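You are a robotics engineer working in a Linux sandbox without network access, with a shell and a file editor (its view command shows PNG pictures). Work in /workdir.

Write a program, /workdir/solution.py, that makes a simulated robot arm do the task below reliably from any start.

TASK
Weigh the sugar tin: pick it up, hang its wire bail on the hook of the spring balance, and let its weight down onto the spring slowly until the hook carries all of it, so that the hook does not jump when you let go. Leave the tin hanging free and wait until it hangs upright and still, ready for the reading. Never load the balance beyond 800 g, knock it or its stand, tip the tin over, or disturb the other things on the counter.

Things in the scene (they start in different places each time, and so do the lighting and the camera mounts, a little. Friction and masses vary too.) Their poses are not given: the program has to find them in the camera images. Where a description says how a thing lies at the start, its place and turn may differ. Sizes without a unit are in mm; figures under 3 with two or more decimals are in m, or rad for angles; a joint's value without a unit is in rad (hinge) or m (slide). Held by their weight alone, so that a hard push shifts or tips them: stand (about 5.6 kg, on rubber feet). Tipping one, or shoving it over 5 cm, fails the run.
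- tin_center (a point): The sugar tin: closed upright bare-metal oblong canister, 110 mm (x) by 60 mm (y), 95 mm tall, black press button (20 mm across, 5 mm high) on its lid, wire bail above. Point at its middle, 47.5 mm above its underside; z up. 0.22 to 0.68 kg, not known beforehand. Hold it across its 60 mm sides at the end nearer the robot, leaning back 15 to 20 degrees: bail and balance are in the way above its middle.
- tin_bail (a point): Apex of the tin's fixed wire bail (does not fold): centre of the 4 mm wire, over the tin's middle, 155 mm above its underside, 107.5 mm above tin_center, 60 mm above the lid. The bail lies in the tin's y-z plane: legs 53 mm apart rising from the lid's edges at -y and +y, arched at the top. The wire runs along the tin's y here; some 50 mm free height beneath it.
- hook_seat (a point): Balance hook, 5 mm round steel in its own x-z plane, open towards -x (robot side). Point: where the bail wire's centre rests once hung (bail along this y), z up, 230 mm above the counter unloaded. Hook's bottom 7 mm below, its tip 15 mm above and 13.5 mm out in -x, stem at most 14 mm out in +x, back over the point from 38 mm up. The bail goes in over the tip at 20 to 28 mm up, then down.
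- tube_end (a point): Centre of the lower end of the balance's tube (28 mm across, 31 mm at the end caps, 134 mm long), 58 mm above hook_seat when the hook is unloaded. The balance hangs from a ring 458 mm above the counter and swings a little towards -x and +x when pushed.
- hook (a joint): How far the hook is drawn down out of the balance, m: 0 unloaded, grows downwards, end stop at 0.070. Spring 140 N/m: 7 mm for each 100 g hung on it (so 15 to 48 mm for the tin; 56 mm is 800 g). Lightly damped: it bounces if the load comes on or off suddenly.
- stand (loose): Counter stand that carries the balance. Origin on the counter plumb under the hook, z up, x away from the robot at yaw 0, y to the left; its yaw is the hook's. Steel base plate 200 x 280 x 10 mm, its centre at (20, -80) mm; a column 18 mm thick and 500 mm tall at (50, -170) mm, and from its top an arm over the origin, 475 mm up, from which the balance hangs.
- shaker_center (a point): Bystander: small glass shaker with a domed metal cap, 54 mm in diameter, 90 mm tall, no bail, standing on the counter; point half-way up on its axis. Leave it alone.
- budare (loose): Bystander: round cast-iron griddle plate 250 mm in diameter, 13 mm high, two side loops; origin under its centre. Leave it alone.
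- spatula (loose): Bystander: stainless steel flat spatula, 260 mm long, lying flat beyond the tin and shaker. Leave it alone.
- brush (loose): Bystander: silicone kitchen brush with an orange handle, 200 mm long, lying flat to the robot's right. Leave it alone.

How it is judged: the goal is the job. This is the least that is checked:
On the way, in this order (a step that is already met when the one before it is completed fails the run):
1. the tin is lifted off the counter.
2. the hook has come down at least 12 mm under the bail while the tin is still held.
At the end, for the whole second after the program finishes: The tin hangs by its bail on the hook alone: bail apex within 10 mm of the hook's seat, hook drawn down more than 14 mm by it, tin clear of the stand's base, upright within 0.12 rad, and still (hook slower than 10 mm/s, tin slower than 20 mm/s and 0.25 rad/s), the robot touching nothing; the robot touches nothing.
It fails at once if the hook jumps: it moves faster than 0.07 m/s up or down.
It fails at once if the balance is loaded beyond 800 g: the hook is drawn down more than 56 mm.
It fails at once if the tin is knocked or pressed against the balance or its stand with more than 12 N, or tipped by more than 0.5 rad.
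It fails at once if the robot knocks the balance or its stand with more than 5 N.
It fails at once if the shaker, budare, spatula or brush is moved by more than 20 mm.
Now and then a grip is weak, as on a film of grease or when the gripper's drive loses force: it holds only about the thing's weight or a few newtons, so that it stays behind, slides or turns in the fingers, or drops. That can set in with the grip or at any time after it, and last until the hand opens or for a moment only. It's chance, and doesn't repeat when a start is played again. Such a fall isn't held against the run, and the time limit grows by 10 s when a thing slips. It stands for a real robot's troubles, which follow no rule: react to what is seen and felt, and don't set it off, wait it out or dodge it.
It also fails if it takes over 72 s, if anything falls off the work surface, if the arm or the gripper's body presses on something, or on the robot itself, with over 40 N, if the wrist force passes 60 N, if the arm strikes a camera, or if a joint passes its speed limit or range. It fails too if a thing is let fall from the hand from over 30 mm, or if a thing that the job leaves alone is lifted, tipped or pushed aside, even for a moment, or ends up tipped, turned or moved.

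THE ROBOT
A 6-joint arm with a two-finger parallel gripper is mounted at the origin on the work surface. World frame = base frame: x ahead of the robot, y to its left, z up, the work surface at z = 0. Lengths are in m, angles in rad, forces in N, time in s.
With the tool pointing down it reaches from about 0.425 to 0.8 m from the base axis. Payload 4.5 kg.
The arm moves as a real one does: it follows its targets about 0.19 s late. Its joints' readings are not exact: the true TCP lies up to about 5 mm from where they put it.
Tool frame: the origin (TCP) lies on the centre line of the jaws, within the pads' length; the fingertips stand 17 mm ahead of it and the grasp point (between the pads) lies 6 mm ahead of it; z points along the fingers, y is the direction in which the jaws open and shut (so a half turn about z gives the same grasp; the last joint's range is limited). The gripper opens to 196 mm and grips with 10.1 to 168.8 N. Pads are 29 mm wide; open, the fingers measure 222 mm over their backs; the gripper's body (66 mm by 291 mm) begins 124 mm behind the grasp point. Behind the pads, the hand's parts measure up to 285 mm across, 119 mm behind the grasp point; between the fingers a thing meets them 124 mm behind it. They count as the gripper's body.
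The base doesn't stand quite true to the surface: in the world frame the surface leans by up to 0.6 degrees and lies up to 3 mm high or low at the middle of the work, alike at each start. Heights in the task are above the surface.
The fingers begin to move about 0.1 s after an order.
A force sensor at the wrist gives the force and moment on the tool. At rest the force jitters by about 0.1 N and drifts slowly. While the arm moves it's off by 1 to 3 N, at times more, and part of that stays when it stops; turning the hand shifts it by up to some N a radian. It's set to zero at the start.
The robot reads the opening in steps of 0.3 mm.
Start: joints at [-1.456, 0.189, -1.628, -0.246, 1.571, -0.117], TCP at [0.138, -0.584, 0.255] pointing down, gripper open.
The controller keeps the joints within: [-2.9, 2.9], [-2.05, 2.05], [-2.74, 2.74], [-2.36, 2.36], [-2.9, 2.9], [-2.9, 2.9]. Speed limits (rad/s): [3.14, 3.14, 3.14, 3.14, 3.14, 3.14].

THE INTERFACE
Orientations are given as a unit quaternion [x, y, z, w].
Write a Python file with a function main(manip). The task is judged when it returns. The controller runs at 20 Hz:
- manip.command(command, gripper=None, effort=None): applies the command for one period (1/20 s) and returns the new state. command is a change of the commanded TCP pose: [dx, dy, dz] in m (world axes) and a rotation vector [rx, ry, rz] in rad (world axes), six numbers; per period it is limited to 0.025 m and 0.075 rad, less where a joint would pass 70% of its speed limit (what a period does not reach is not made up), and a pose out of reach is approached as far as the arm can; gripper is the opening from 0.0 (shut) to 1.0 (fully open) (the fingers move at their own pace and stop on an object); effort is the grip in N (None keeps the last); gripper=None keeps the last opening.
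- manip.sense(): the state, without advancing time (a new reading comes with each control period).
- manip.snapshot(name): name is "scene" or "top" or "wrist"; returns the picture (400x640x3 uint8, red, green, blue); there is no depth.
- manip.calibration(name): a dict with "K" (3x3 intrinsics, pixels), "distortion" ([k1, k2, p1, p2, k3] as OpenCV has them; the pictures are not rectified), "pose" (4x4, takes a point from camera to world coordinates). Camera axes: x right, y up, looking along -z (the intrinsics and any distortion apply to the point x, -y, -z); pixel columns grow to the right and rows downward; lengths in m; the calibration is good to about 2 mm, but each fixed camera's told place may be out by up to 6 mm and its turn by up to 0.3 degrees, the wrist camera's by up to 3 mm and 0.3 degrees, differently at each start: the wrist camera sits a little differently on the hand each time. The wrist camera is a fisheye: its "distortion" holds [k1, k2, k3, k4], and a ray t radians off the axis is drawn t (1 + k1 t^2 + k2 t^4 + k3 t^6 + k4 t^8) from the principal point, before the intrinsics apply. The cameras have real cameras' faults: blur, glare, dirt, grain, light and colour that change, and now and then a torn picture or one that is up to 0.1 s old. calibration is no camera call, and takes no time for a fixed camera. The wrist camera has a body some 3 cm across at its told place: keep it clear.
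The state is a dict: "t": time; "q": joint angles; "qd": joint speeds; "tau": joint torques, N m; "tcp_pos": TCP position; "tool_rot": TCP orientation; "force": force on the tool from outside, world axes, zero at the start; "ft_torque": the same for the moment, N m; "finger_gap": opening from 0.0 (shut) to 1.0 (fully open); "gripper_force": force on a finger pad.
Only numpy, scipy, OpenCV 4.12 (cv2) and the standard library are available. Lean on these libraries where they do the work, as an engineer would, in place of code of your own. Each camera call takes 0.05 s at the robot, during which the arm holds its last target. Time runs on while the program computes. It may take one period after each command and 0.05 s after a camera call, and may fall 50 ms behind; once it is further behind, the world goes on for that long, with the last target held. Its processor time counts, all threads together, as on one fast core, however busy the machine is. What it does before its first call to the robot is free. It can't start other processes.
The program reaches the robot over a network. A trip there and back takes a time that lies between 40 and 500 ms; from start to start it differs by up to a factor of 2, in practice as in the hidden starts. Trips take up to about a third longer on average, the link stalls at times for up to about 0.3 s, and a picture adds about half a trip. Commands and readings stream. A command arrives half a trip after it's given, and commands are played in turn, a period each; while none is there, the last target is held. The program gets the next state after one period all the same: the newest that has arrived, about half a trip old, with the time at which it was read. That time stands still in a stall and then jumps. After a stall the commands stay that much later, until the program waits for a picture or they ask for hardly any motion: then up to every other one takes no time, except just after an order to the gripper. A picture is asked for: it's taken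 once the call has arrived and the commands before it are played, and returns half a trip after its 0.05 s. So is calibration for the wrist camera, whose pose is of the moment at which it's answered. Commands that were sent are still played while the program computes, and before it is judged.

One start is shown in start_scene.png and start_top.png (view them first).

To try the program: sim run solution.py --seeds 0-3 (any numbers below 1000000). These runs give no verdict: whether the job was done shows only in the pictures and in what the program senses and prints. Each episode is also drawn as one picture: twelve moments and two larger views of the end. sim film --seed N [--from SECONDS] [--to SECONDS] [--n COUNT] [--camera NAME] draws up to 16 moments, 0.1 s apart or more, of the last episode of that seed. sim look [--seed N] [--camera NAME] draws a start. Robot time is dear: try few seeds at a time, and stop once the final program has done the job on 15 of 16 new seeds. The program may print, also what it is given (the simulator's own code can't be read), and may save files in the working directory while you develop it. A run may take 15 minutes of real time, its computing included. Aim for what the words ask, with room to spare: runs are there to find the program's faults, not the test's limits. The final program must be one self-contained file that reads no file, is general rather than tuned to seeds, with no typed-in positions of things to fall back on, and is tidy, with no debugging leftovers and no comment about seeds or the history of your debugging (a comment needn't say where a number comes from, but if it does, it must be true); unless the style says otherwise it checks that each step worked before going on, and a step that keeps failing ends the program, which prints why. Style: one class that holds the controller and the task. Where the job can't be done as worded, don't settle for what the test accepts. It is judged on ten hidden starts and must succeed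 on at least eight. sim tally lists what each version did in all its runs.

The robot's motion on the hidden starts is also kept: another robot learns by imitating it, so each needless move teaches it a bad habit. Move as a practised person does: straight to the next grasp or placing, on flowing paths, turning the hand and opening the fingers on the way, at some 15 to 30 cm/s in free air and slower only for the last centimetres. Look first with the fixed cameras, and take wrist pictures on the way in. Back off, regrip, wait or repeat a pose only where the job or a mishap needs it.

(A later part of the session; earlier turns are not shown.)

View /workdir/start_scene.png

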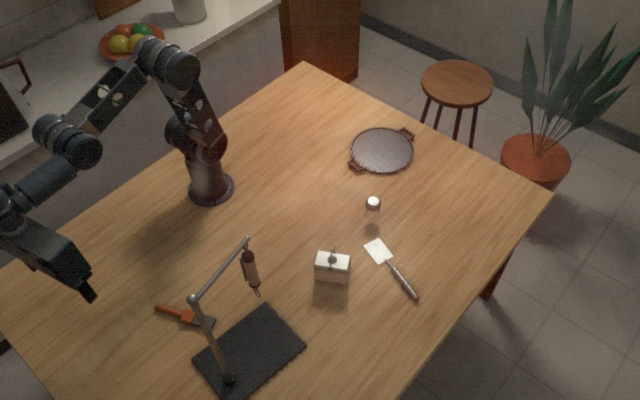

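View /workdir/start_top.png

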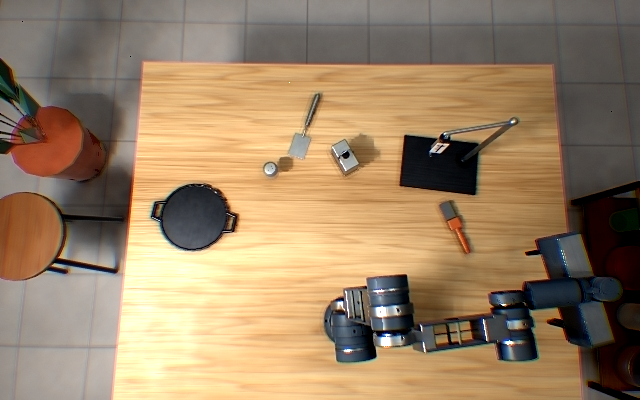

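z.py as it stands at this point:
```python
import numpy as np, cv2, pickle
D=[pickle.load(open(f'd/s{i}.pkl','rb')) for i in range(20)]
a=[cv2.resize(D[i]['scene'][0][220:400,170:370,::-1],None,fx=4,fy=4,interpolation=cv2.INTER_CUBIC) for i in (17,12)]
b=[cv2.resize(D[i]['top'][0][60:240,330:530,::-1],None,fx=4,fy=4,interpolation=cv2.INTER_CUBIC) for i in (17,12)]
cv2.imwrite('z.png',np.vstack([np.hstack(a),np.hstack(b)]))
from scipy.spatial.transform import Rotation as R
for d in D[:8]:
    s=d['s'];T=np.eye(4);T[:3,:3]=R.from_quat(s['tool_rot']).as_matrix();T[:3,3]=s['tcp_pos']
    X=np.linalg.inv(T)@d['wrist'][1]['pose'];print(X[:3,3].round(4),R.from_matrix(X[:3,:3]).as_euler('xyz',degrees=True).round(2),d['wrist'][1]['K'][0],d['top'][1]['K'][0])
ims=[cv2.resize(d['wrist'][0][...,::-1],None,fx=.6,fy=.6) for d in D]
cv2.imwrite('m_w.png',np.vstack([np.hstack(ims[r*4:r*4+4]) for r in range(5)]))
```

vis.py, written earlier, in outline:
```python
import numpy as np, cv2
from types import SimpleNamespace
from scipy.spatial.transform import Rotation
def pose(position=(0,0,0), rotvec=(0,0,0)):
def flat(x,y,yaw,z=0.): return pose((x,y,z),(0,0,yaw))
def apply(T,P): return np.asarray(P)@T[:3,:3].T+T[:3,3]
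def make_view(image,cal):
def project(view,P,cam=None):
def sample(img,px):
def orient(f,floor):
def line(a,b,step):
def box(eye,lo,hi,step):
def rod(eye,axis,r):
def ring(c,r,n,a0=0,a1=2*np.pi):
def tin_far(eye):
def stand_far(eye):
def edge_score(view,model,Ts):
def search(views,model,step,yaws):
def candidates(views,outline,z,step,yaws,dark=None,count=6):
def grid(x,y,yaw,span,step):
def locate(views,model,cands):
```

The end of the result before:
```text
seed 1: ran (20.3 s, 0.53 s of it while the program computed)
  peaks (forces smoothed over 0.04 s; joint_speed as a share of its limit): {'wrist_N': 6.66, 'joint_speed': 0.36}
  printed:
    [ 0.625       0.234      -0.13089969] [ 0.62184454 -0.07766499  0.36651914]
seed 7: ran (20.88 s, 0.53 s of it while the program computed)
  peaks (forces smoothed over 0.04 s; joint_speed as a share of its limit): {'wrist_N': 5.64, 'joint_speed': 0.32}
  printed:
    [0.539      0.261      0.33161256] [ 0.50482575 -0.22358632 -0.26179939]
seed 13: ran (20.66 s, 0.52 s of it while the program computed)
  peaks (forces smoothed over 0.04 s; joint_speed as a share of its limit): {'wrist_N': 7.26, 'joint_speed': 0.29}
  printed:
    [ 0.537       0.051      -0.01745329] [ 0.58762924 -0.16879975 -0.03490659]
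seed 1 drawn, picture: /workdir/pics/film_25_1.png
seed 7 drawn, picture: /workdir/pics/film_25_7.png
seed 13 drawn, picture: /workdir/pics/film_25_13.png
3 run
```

```bash
cd /workdir; ls d/p3*; cat > z.py <<'E'
import numpy as np, cv2, pickle,glob
np.set_printoptions(precision=3,suppress=True,linewidth=200)
cols=[]
for f in sorted(glob.glob('d/p3_*')):
    L,pics,tin,st,_=pickle.load(open(f,'rb'))
    cols.append(np.vstack([p[1][:270,:,::-1] for p in pics if p[0]!='shut']))
    print(f)
    for p in pics:
        w=[s for _,s in L[p[4]-4:p[4]+2]]
        print(p[0],np.mean([s['force'] for s in w],0),np.mean([s['ft_torque'] for s in w],0),(p[3]['tcp_pos']-L[p[4]-1][0][:3])*1e3,p[3]['finger_gap']*196,p[3]['gripper_force'])
cv2.imwrite('z.png',np.hstack(cols))
E
python3 z.py
```

View /workdir/z.png

View /workdir/pics/film_25_7.png

```text
d/p3_234.pk
d/p3_261.pk
d/p3_51.pk
d/p3_234.pk
look [0.108 1.403 0.458] [0.139 0.867 0.02 ] [ 0.025 -0.439  0.566] 90.05825954198474 0.0
open [0.194 1.446 0.502] [0.128 0.876 0.019] [ 0.069 -0.385  0.511] 90.05825954198474 0.0
shut [0.04  1.076 0.771] [ 0.056  0.906 -0.003] [ 0.11  -0.374  0.482] 59.735613231552165 79.64121232744475
lift [ 0.497  1.263 -5.199] [0.233 1.574 0.017] [ 0.058 -0.462  0.447] 59.735613231552165 79.63690650433762
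h80 [-0.081  1.568 -5.205] [-0.542  1.472  0.018] [ 0.08  -0.308  0.501] 59.735613231552165 79.63727887134652
h55 [-0.314  1.669 -4.961] [-0.54   1.462  0.019] [ 0.024 -0.437  0.495] 59.735613231552165 79.63806956159686
h38 [-0.186  1.716 -5.05 ] [-0.54   1.469  0.021] [ 0.017 -0.4    0.468] 59.735613231552165 79.63699232172559
d/p3_261.pk
look [-1.112  0.348 -0.135] [-0.237  0.857  0.021] [-0.002 -0.457  0.609] 90.05825954198474 0.0
open [-1.065  0.101  0.224] [-0.261  0.859  0.01 ] [-0.008 -0.378  0.482] 90.05825954198474 0.0
shut [-1.268  0.126 -0.064] [-0.212  0.932  0.021] [ 0.028 -0.383  0.505] 59.43238676844784 79.97334122657776
lift [-0.953  0.257 -4.755] [-0.45   1.411  0.008] [ 0.002 -0.455  0.456] 59.43238676844784 79.974285364151
h80 [-0.896  0.459 -4.505] [0.4   1.413 0.006] [ 0.026 -0.4    0.512] 59.43238676844784 79.9735164642334
h55 [-0.72   0.24  -4.602] [0.395 1.402 0.003] [ 0.001 -0.413  0.513] 59.43238676844784 79.97363805770874
h38 [-0.886  0.202 -4.602] [0.393 1.408 0.001] [ 0.012 -0.412  0.52 ] 59.43238676844784 79.97310519218445
d/p3_51.pk
look [ 0.359 -0.602  0.113] [0.032 0.884 0.012] [-0.038 -0.389  0.458] 90.05825954198474 0.0
open [ 0.302 -0.686  0.129] [0.028 0.883 0.013] [ 0.07  -0.422  0.506] 90.05825954198474 0.0
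shut [ 0.039 -0.005 -0.154] [0.313 0.977 0.089] [ 0.07  -0.494  0.488] 59.43238676844784 79.82025861740112
lift [ 0.354 -0.538 -6.344] [0.041 1.64  0.001] [ 0.06  -0.392  0.494] 59.43238676844784 79.82021570205688
h80 [ 0.491 -0.639 -6.343] [ 0.063  1.615 -0.001] [ 0.061 -0.382  0.56 ] 59.43238676844784 79.82069134712219
h55 [ 0.603 -0.633 -6.216] [0.062 1.615 0.003] [ 0.039 -0.417  0.499] 59.43238676844784 79.82029438018799
h38 [ 0.32  -0.495 -6.352] [0.069 1.616 0.002] [ 0.043 -0.403  0.494] 59.43238676844784 79.82051968574524
```

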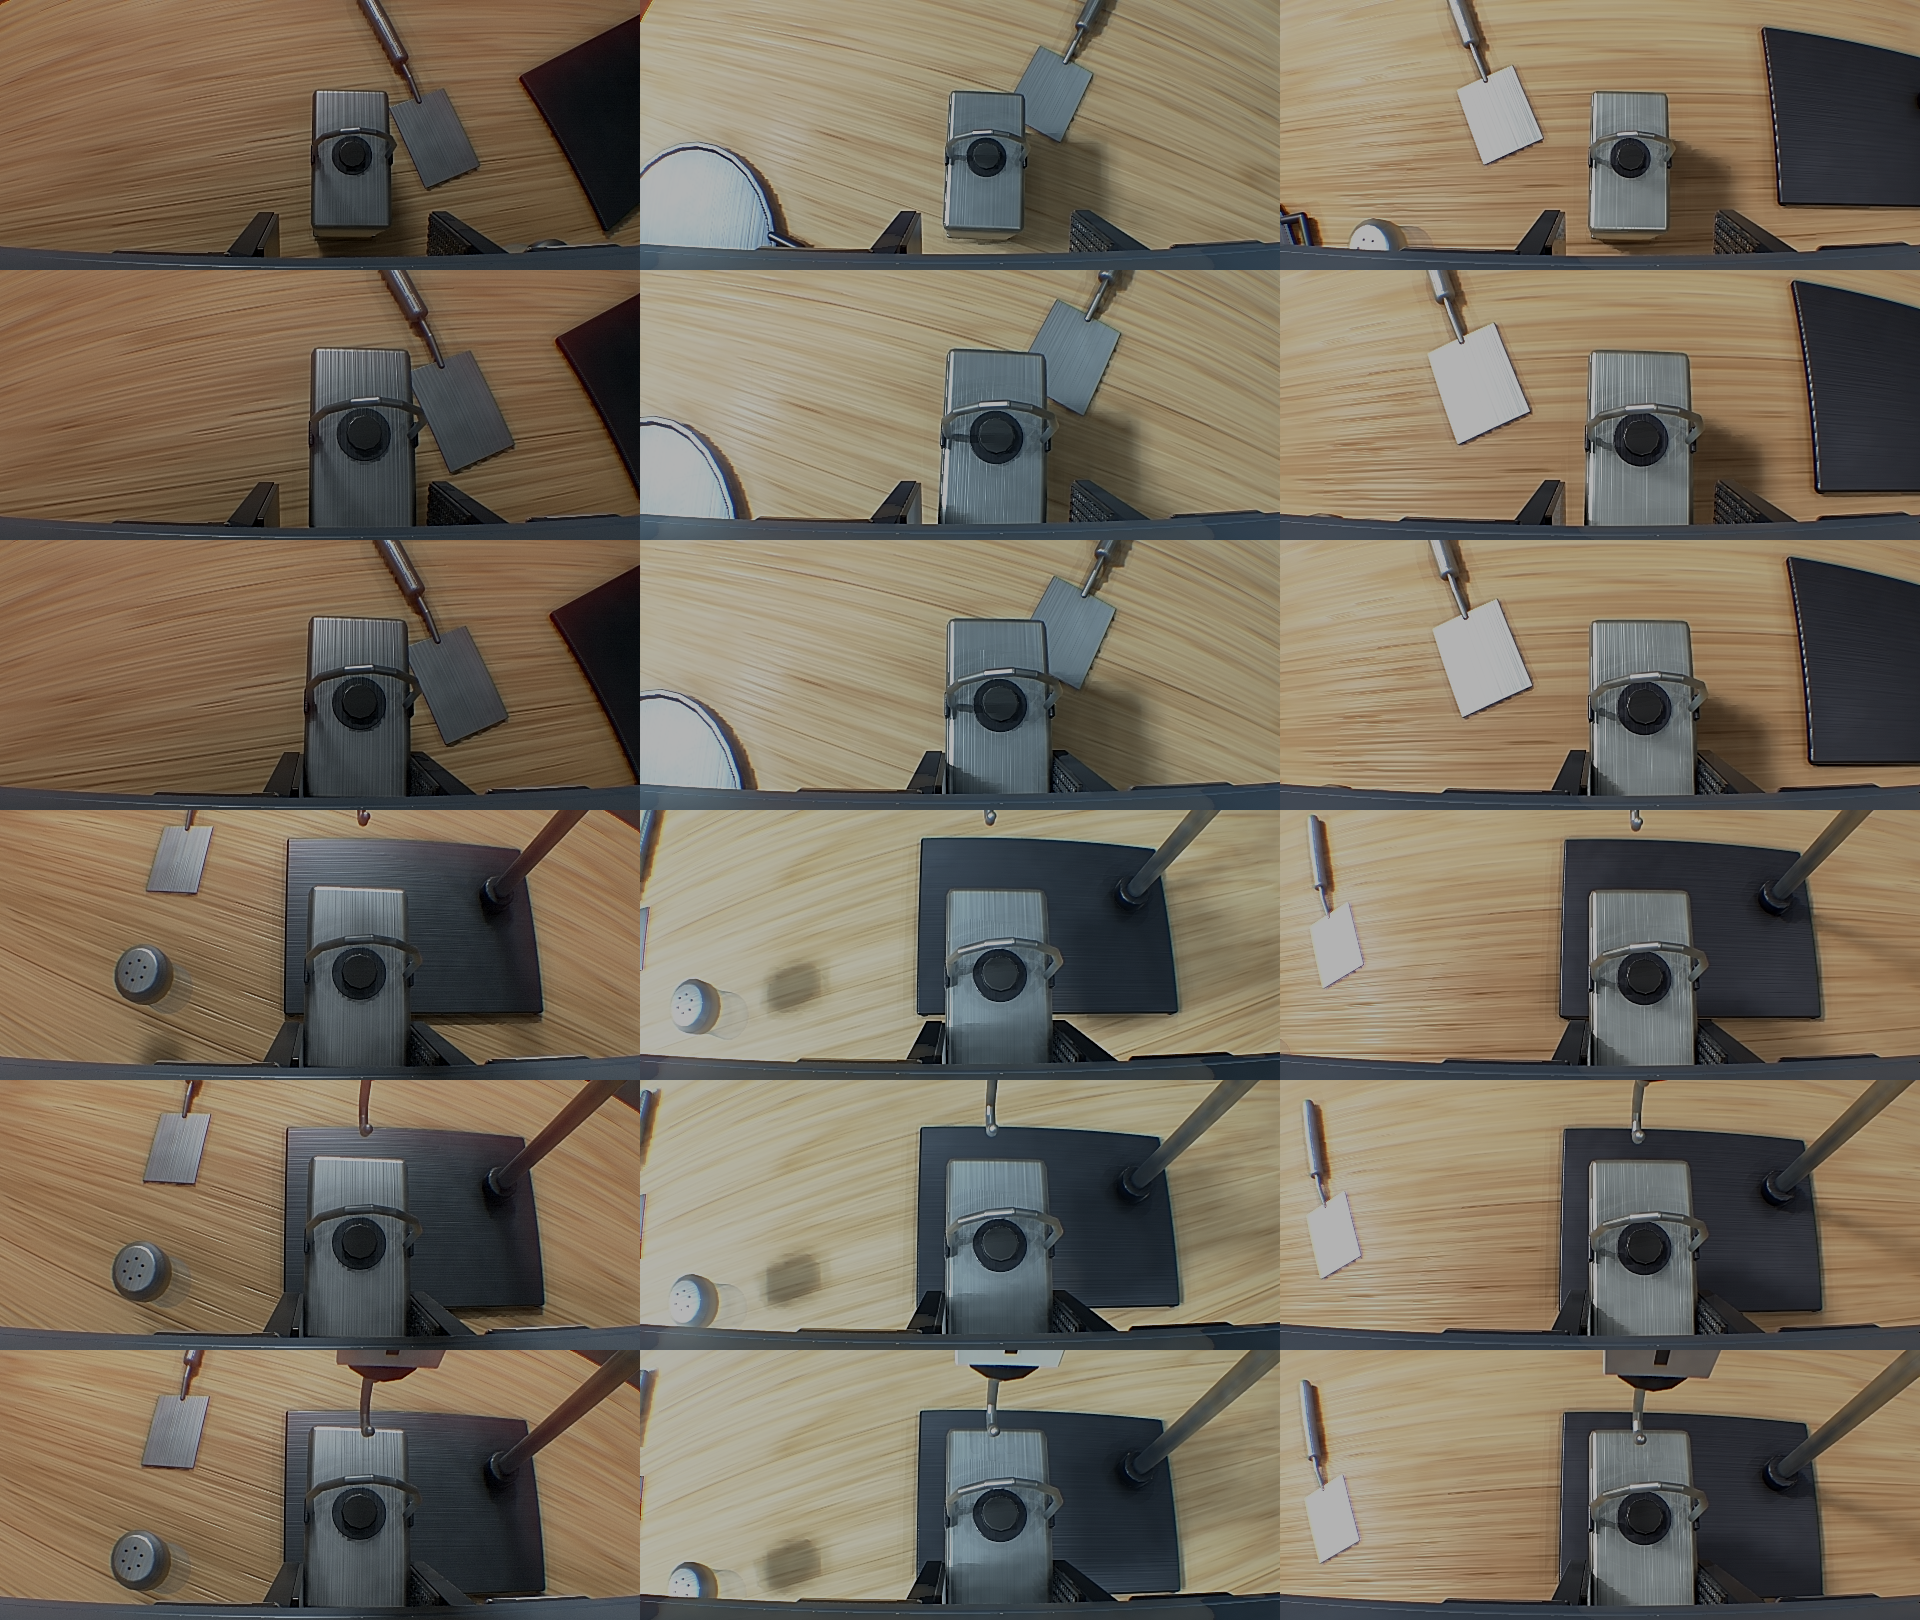

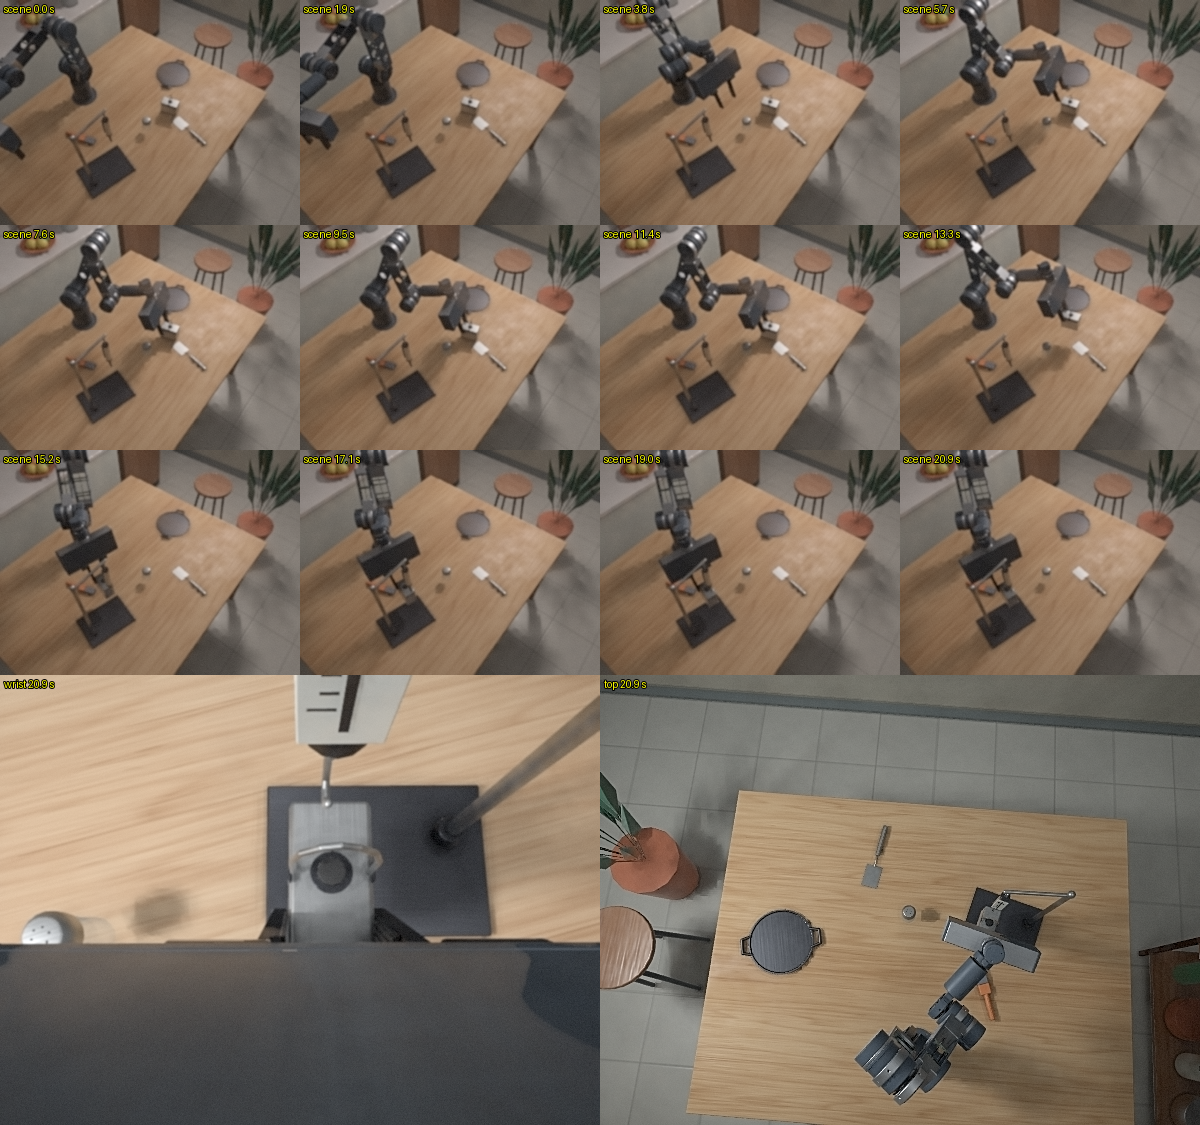

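```bash
cd /workdir; cat > z.py <<'E'
import numpy as np, cv2, pickle,glob
cols=[]
for f in sorted(glob.glob('d/p3_*')):
    L,pics,tin,st,_=pickle.load(open(f,'rb'))
    cols.append(cv2.resize(pics[-1][1][:260,285:445,::-1],None,fx=4,fy=4,interpolation=cv2.INTER_CUBIC))
cv2.imwrite('z.png',cv2.convertScaleAbs(np.hstack(cols),alpha=1.4))
E
python3 z.py
```

View /workdir/z.png

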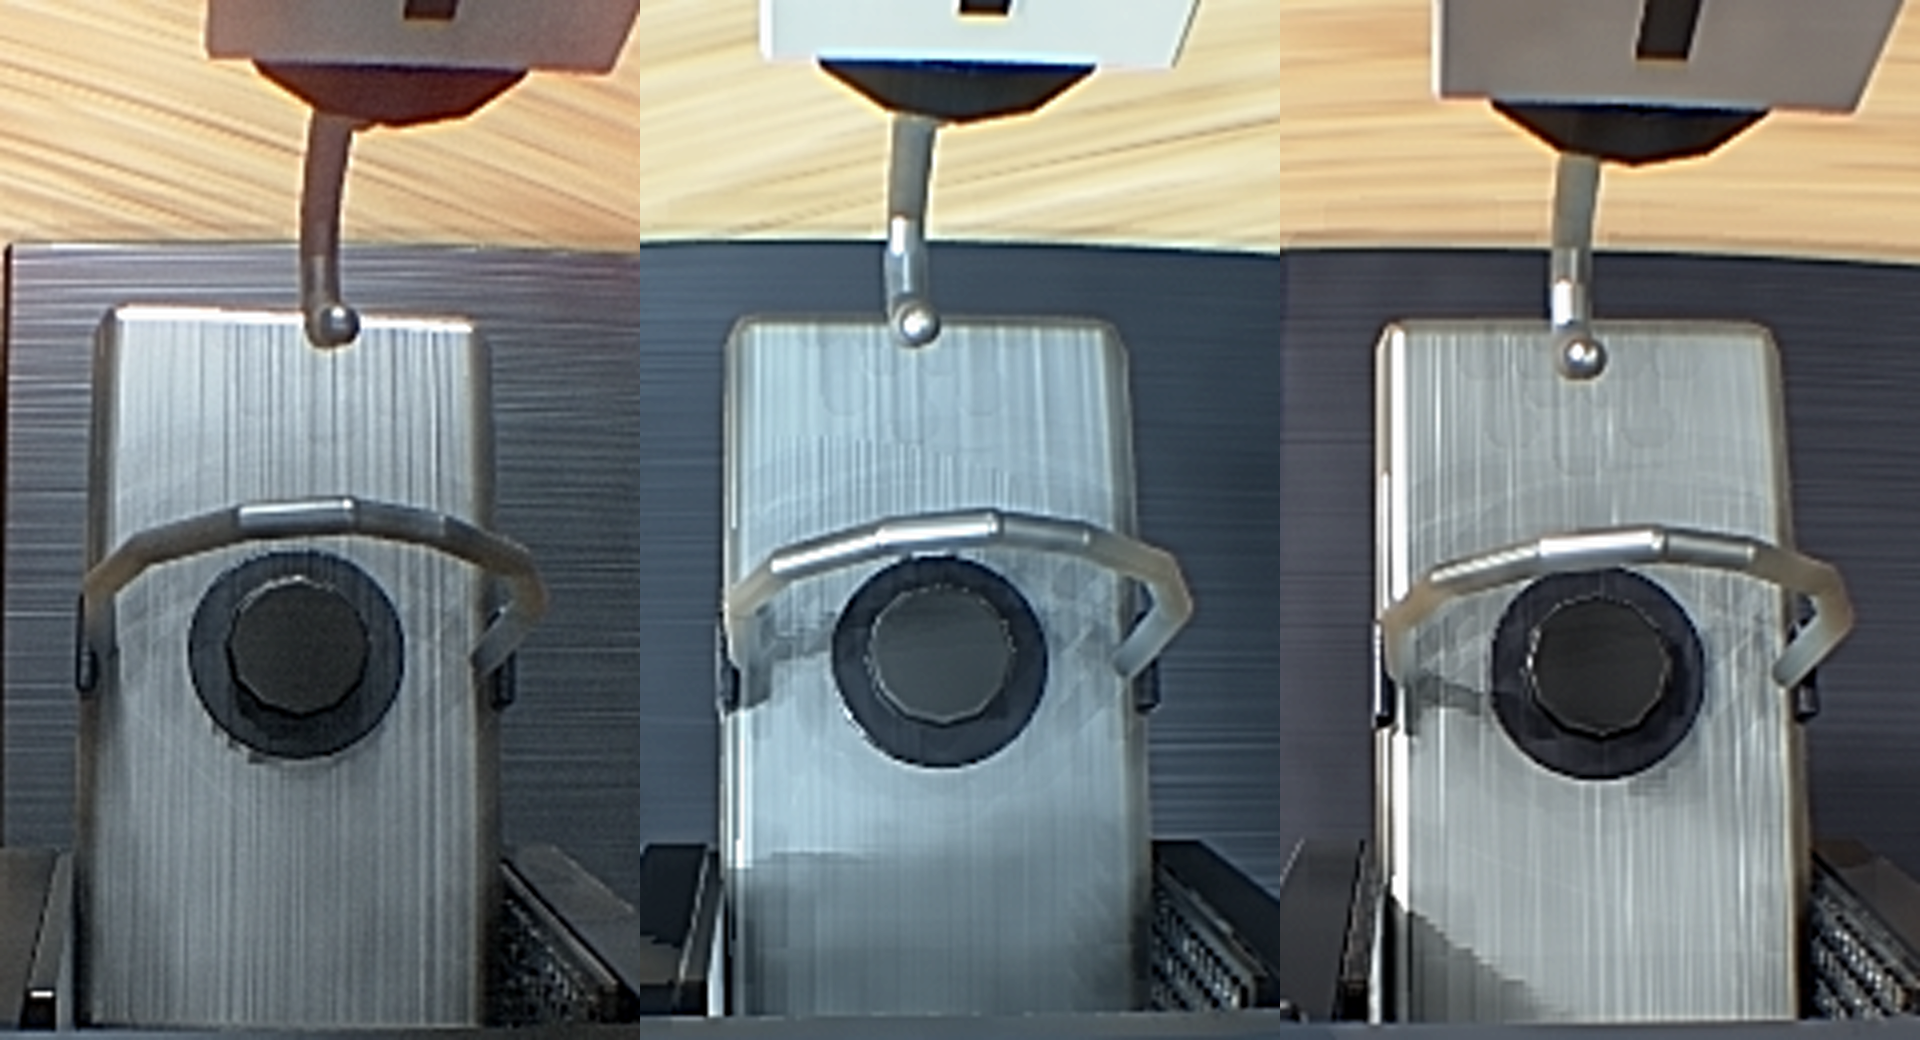

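```bash
cd /workdir; cat > fit.py <<'E'
from vis import *
def poly(pts,step): return np.vstack([line(a,b,step) for a,b in zip(pts,pts[1:])])
def ball(eye,c,r,n):
    w=eye-c;w/=np.linalg.norm(w);u=np.cross(w,(0,1,0));u/=np.linalg.norm(u);B=np.array([u,np.cross(w,u),w])
    e=ring((0,0,0),r,n);return np.c_[e[:,:3]@B+c,e[:,3:]@B]
TD=dict(disk=.0153,bev=.003,archh=.0265,btn=.0098,bevz=.003)
def tin_near(eye,D=TD):
    a=np.linspace(0,np.pi,8);s=np.sin(a)
    arch=np.c_[0*a,.0265*np.cos(a),.155-D['archh']*(s.max()-s)]
    bail=poly([(0,.0265,.105),*arch,(0,-.0265,.105)],.003)
    def rect(i,z): 
        x,y=.055-i,.03-i
        return np.vstack([line((-.05,k*y,z),(.05,k*y,z),.004) for k in(-1,1)]+[line((k*x,-.024,z),(k*x,.024,z),.002) for k in(-1,1)])
    return dict(disk=ring((0,0,.095),D['disk'],48),btn=ring((0,0,.1),D['btn'],16),bail=rod(eye,bail,.002),out=rect(0,.095-D['bevz']),inn=rect(D['bev'],.095))
SD=dict(px=-.018,pz=.300,pw=.017,top=.010,cap=.0153,tip=.003,tx=-.0135,tz=.015,sx=.0115,ox=0.)
def stand_near(eye,D=SD):
    b=box(eye,(-.08,-.22,.0),(.12,.06,D['top']),.008);b=b[b[:,2]>D['top']-1e-4]
    px,pz,pw=D['px'],D['pz'],D['pw']
    hook=poly([(0,0,.28),(0,0,.268),(D['sx'],0,.252),(D['sx'],0,.237),(.008,0,.229),(0,0,.2255)],.002)
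    o=np.array([D['ox'],0,0,0,0,0])
    return dict(base=b,col=rod(eye,line((.05,-.17,.04),(.05,-.17,.3),.01),.009),cap=ring((0,0,.288),D['cap'],24,np.pi-.8,np.pi+.8)+o,
      plate=np.vstack([line((px,-pw,pz),(px,pw,pz),.0015)]+[line((px,k*pw,pz),(px,k*pw,pz+.03),.0015) for k in(-1,1)])+o,
      hook=rod(eye,hook,.0025)+o,tip=ball(eye,np.array([D['tx'],0,.23+D['tz']]),D['tip'],16)+o)
def cat(m): return lambda eye: np.vstack(list(m(eye).values()))

def match(view,E,T,reach):
    P=apply(T,E[:,:3]);p=project(view,P);t=project(view,P+1e-3*E[:,3:]@T[:3,:3].T)-p
    t/=np.linalg.norm(t,axis=1,keepdims=True)+1e-9;n=t[:,::-1]*(1,-1)
    s=np.arange(-reach-1,reach+1.01,.5)
    prof=sum(sample(view.f,(p+k*t)[:,None]+s[:,None]*n[:,None]) for k in(-1.5,0,1.5))/3
    g=np.linalg.norm(prof[:,2:]-prof[:,:-2],axis=2)/3**.5;s=s[1:-1]
    a,b,c=g[:,:-2],g[:,1:-1],g[:,2:];s=s[1:-1]
    sc=np.where((b>=a)&(b>=c),b*np.exp(-(s/reach)**2),0);k=sc.argmax(1);i=np.arange(len(k))
    a,b,c=a[i,k],b[i,k],c[i,k]
    off=s[k]+.25*(a-c)/np.minimum(a-2*b+c,-1e-6)
    w=np.where(sc[i,k]>0,b*b/(b*b+36),0)
    vis=(p[:,0]>3)&(p[:,0]<636)&(p[:,1]>2)&(p[:,1]<245)
    return p+np.clip(off,-reach,reach)[:,None]*n,n,w*vis,vis
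def fit(view,model,T0,sig,pivot,reaches=(5,4,3,2,2,1.5),mask=None):
    x=np.zeros(6);C=pose(pivot);f=lambda x:T0@C@pose(x[:3],x[3:])@inv(C);sig=np.array(sig)
    for r in reaches:
        T=f(x);E=model(apply(inv(T),view.pose[:3,3]));q,n,w,vis=match(view,E,T,r)
        if mask is not None: m=mask(q);w=w*m;vis=vis&m
        res=lambda x:((project(view,apply(f(x),E[:,:3]))-q)*n).sum(1)
        e=res(x);J=np.stack([(res(x+1e-5*d)-e)/1e-5 for d in np.eye(6)],1);dx=np.zeros(6)
        for _ in range(4):
            W=w/(1+((e+J@dx)/(r/4))**2)
            dx=-np.linalg.solve(J.T@(W[:,None]*J)+np.diag(sig**-2.),J.T@(W*e)+x/sig**2)
        x+=dx
    e=e+J@dx
    return f(x),(q,n,W,e,vis)
def seek(view,model,T,span,step=.001):
    d=np.arange(-span,span+1e-6,step);Ts=np.tile(T,(len(d)**2,1,1));Ts[:,0,3]+=np.repeat(d,len(d));Ts[:,1,3]+=np.tile(d,len(d))
    return Ts[edge_score(view,model,Ts).argmax()]
E
cat > t2.py <<'E'
from fit import *
import pickle,glob
np.set_printoptions(precision=1,suppress=True,linewidth=200)
def tcp(s):
    T=np.eye(4);T[:3,:3]=Rotation.from_quat(s['tool_rot']).as_matrix();T[:3,3]=s['tcp_pos'];return T
def show(T): return np.r_[T[:3,3]*1e3,Rotation.from_matrix(T[:3,:3]).as_euler('xyz',degrees=True)]
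ims=[];recs=[]
for f in sorted(glob.glob('d/p3_*')):
    L,pics,tin,st,_=pickle.load(open(f,'rb'));print(f,tin*1e3,st*1e3)
    T=flat(*tin);S=flat(*st)
    for name,im,cal,s,_ in pics:
        v=make_view(im,cal);v.orient=orient(v.f,5.)
        if name in('lift','h80','h55','h38'): T=tcp(s)@inh
        T=seek(v,cat(tin_near),T,.012)
        T,I=fit(v,cat(tin_near),T,[.01,.01,.01,.005,.02,.05],(0,0,.095));inh=inv(tcp(s))@T
        recs.append(('t',v,T,I))
        print(' ',name,show(T),'apex in hand',apply(inh,(0,0,.155))*1e3,'%.2f'%np.sqrt((I[2]*I[3]**2).sum()/I[2].sum()),end=' ')
        if name[0]=='h':
            hull=cv2.convexHull(project(v,apply(T,[(x,y,.095) for x in(-.09,.057) for y in(-.036,.036)])).astype(np.float32))
            nb=len(stand_near(apply(inv(S),v.pose[:3,3]))['base'])
            def mask(q):
                m=np.array([cv2.pointPolygonTest(hull,(float(a),float(b)),False)<0 for a,b in q]);m[nb:]=True;return m
            S=seek(v,cat(stand_near),S,.01)
            S,I=fit(v,cat(stand_near),S,[.01,.01,.01,.008,.008,.05],(0,0,.23),mask=mask);recs.append(('s',v,S,I))
            print('| stand',show(S),apply(S,(0,0,.23))*1e3,end='')
        print()
    big=cv2.convertScaleAbs(cv2.resize(im,None,fx=4,fy=4,interpolation=cv2.INTER_CUBIC),alpha=1.4)
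    draw(big,v,cat(tin_near),T,4);draw(big,v,cat(stand_near),S,4,(255,0,0));ims.append(big[:1040,285*4:445*4,::-1])
cv2.imwrite('z.png',np.hstack(ims))
E
python3 t2.py
```

View /workdir/z.png

```text
d/p3_234.pk [ 625.   234.  -130.9] [621.8 -77.7 366.5]
  look [625.2 232.6  -1.7  -0.   -0.5  -8.1] apex in hand [60.4  0.9 27.1] 0.29 
  open [625.5 231.8  -1.6  -0.1  -0.8  -8.1] apex in hand [ 60.9   1.6 -52.2] 0.33 
  shut [626.6 234.2  -1.8  -0.   -0.7  -9.1] apex in hand [ 61.6  -0.8 -51.8] 0.33 
  lift [626.3 234.1   9.8  -0.1  -0.5  -9.1] apex in hand [ 61.8  -0.9 -51.3] 0.33 
  h80 [ 548.5 -105.5   98.8   -0.1   -0.8   19.3] apex in hand [ 62.   -0.9 -52.3] 0.34 | stand [625.4 -77.6   2.7   0.1   0.1  21.2] [625.9 -77.9 232.7]
  h55 [572.2 -96.5  98.4  -0.1  -0.9  19.3] apex in hand [ 61.8  -0.9 -51.9] 0.32 | stand [625.1 -77.7   1.9  -0.1  -0.1  21.2] [624.4 -77.5 231.9]
  h38 [587.9 -90.4  98.3  -0.1  -0.8  19.3] apex in hand [ 61.9  -0.8 -51.8] 0.36 | stand [625.3 -77.6   2.2  -0.1   0.1  21. ] [625.4 -77.2 232.2]
d/p3_261.pk [539.  261.  331.6] [ 504.8 -223.6 -261.8]
  look [536.1 263.2  -2.   -0.   -0.2  16.7] apex in hand [58.9 -3.6 27. ] 0.34 
  open [536.7 262.7  -2.   -0.1  -0.5  16.7] apex in hand [ 59.5  -3.  -52.3] 0.38 
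  shut [538.7 260.4  -2.1  -0.3  -0.1  17. ] apex in hand [ 61.3  -0.6 -51.5] 0.40 
  lift [538.6 260.    9.7  -0.4  -0.   17.2] apex in hand [ 61.5  -0.7 -51.4] 0.40 
  h80 [ 426.8 -202.9   98.    -0.4   -0.1  -15.1] apex in hand [ 61.2  -1.2 -51.7] 0.44 | stand [ 508.8 -218.8    3.1   -0.     0.   -14.7] [ 508.9 -218.8  233.1]
  h55 [ 451.  -209.4   98.    -0.4   -0.1  -15.1] apex in hand [ 61.1  -1.1 -51.7] 0.45 | stand [ 508.8 -218.9    2.1   -0.2   -0.3  -14.8] [ 507.9 -217.9  232.1]
  h38 [ 467.2 -213.8   98.4   -0.4   -0.   -15.1] apex in hand [ 61.2  -1.1 -52. ] 0.47 | stand [ 508.7 -219.     1.8   -0.2   -0.4  -14.7] [ 507.4 -217.8  231.8]
d/p3_51.pk [537.   51.  -17.5] [ 587.6 -168.8  -34.9]
  look [534.3  51.2   0.9  -0.   -0.6  -2. ] apex in hand [58.3 -0.6 23.5] 0.35 
  open [535.5  50.2  -1.2  -0.1  -1.1  -2.1] apex in hand [ 58.2   0.1 -53.6] 0.33 
  shut [536.3  48.2  -1.6  -0.1  -1.   -0.7] apex in hand [ 58.9   2.2 -52.9] 0.31 
  lift [536.1  48.3  10.2  -0.   -0.9  -0.7] apex in hand [ 59.1   2.3 -52.7] 0.31 
  h80 [ 505.5 -168.   100.9   -0.1   -0.7   -1.3] apex in hand [ 59.3   1.4 -55.3] 0.41 | stand [ 587.3 -167.5    4.7    0.3    0.1   -2.1] [ 587.8 -168.7  234.7]
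  h55 [ 530.  -169.   101.6   -0.3   -0.6   -1.5] apex in hand [ 59.2   1.1 -56.1] 0.38 | stand [ 585.6 -167.2    6.6    0.8    0.2   -1.7] [ 586.2 -170.3  236.6]
  h38 [ 547.2 -169.7  101.3   -0.3   -0.6   -1.4] apex in hand [ 59.2   1.1 -55.8] 0.39 | stand [ 585.6 -166.5    6.6    0.6    0.    -1.9] [ 585.6 -168.7  236.6]
```

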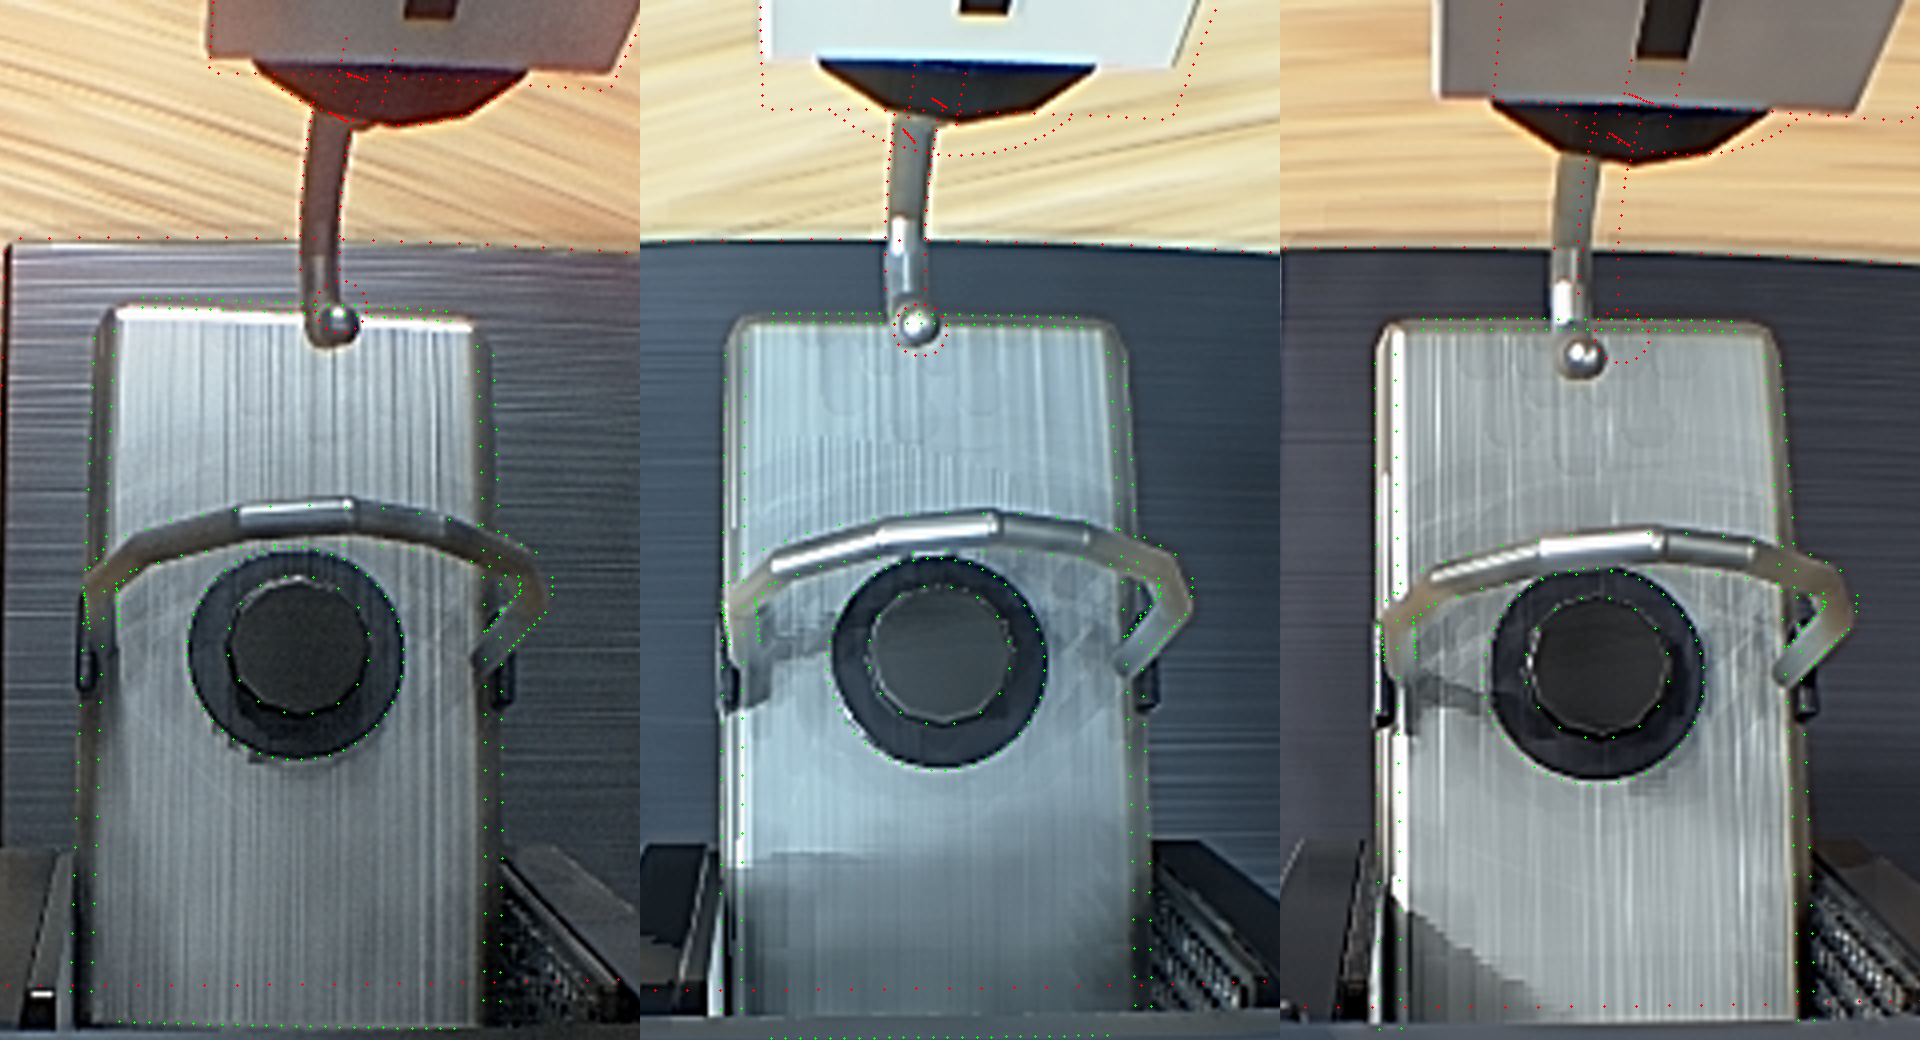

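```bash
cd /workdir; cat > t3.py <<'E'
from fit import *
import fit as F
import pickle,glob
from scipy.optimize import least_squares
np.set_printoptions(precision=1,suppress=True,linewidth=200)
def show(T): return np.r_[T[:3,3]*1e3,Rotation.from_matrix(T[:3,:3]).as_euler('xyz',degrees=True)]
def pick(m,keys): return lambda eye: np.vstack([m(eye)[k] for k in keys])
SD.update(pz=.3015,pw=.0165,tip=.0026)
ims=[]
for f in sorted(glob.glob('d/p3_*')):
    L,pics,tin,st,_=pickle.load(open(f,'rb'));print(f)
    S=flat(*st)
    for name,im,cal,s,_ in pics[4:]:
        v=make_view(im,cal);v.f=cv2.GaussianBlur(im.astype(np.float32),(0,0),.7);v.orient=orient(v.f,5.)
        S=seek(v,pick(stand_near,['base']),S,.01)
        mask=lambda q:~((q[:,0]>300)&(q[:,0]<425)&(q[:,1]>72))
        S,I=fit(v,pick(stand_near,['base','col']),S,[.01,.01,.01,.008,.008,.05],(0,0,0),mask=mask)
        print(name,show(S),apply(S,(0,0,.23))*1e3,'%.2f'%np.sqrt((I[2]*I[3]**2).sum()/I[2].sum()),end=' ')
        if name=='h38':
            m=pick(stand_near,['cap','plate','hook','tip'])
            B=seek(v,m,S,.008,.0005);B,I=fit(v,m,B,[.01,.01,.003,.005,.005,.01],(0,0,.23))
            print(show(B),apply(B,(0,0,.23))*1e3,end='')
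        print()
    big=cv2.convertScaleAbs(cv2.resize(im,None,fx=6,fy=6,interpolation=cv2.INTER_CUBIC),alpha=1.4)
    draw(big,v,m,B,6);ims.append(big[:600,310*6:445*6,::-1])
    big=cv2.convertScaleAbs(cv2.resize(im,None,fx=2,fy=2,interpolation=cv2.INTER_CUBIC),alpha=1.4)
    draw(big,v,pick(stand_near,['base','col']),S,2);ims[-1]=np.vstack([ims[-1],big[:540,-810:,::-1]])
cv2.imwrite('z.png',np.hstack(ims))
E
python3 t3.py
```

View /workdir/z.png

```text
d/p3_234.pk
h80 [625.4 -77.6   2.7   0.1   0.1  21.2] [625.7 -77.8 232.7] 0.25 
h55 [624.9 -77.9   2.6   0.1  -0.   21.3] [625.  -78.2 232.6] 0.23 
h38 [624.8 -78.    2.4   0.1  -0.   21.3] [624.8 -78.4 232.4] 0.23 [624.5 -78.1   3.2  -0.1   0.2  21. ] [624.9 -77.3 233.2]
d/p3_261.pk
h80 [ 508.9 -218.7    2.6   -0.2   -0.1  -14.8] [ 508.5 -217.9  232.6] 0.18 
h55 [ 508.8 -218.9    2.6   -0.1   -0.1  -14.8] [ 508.4 -218.2  232.6] 0.18 
h38 [ 508.6 -219.     2.8   -0.    -0.1  -14.7] [ 508.2 -218.8  232.8] 0.19 [ 508.9 -219.     3.2   -0.1    0.1  -14.9] [ 509.6 -218.6  233.2]
d/p3_51.pk
h80 [ 586.4 -166.1    5.5   -0.1   -0.2   -2.2] [ 585.7 -165.9  235.5] 0.18 
h55 [ 586.8 -167.     4.    -0.    -0.3   -2.1] [ 585.6 -166.8  234. ] 0.26 
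h38 [ 587.1 -167.5    3.     0.    -0.4   -2.1] [ 585.7 -167.4  233. ] 0.20 [ 586.8 -166.4    5.5   -0.3   -0.3   -2.6] [ 585.8 -165.4  235.5]
```

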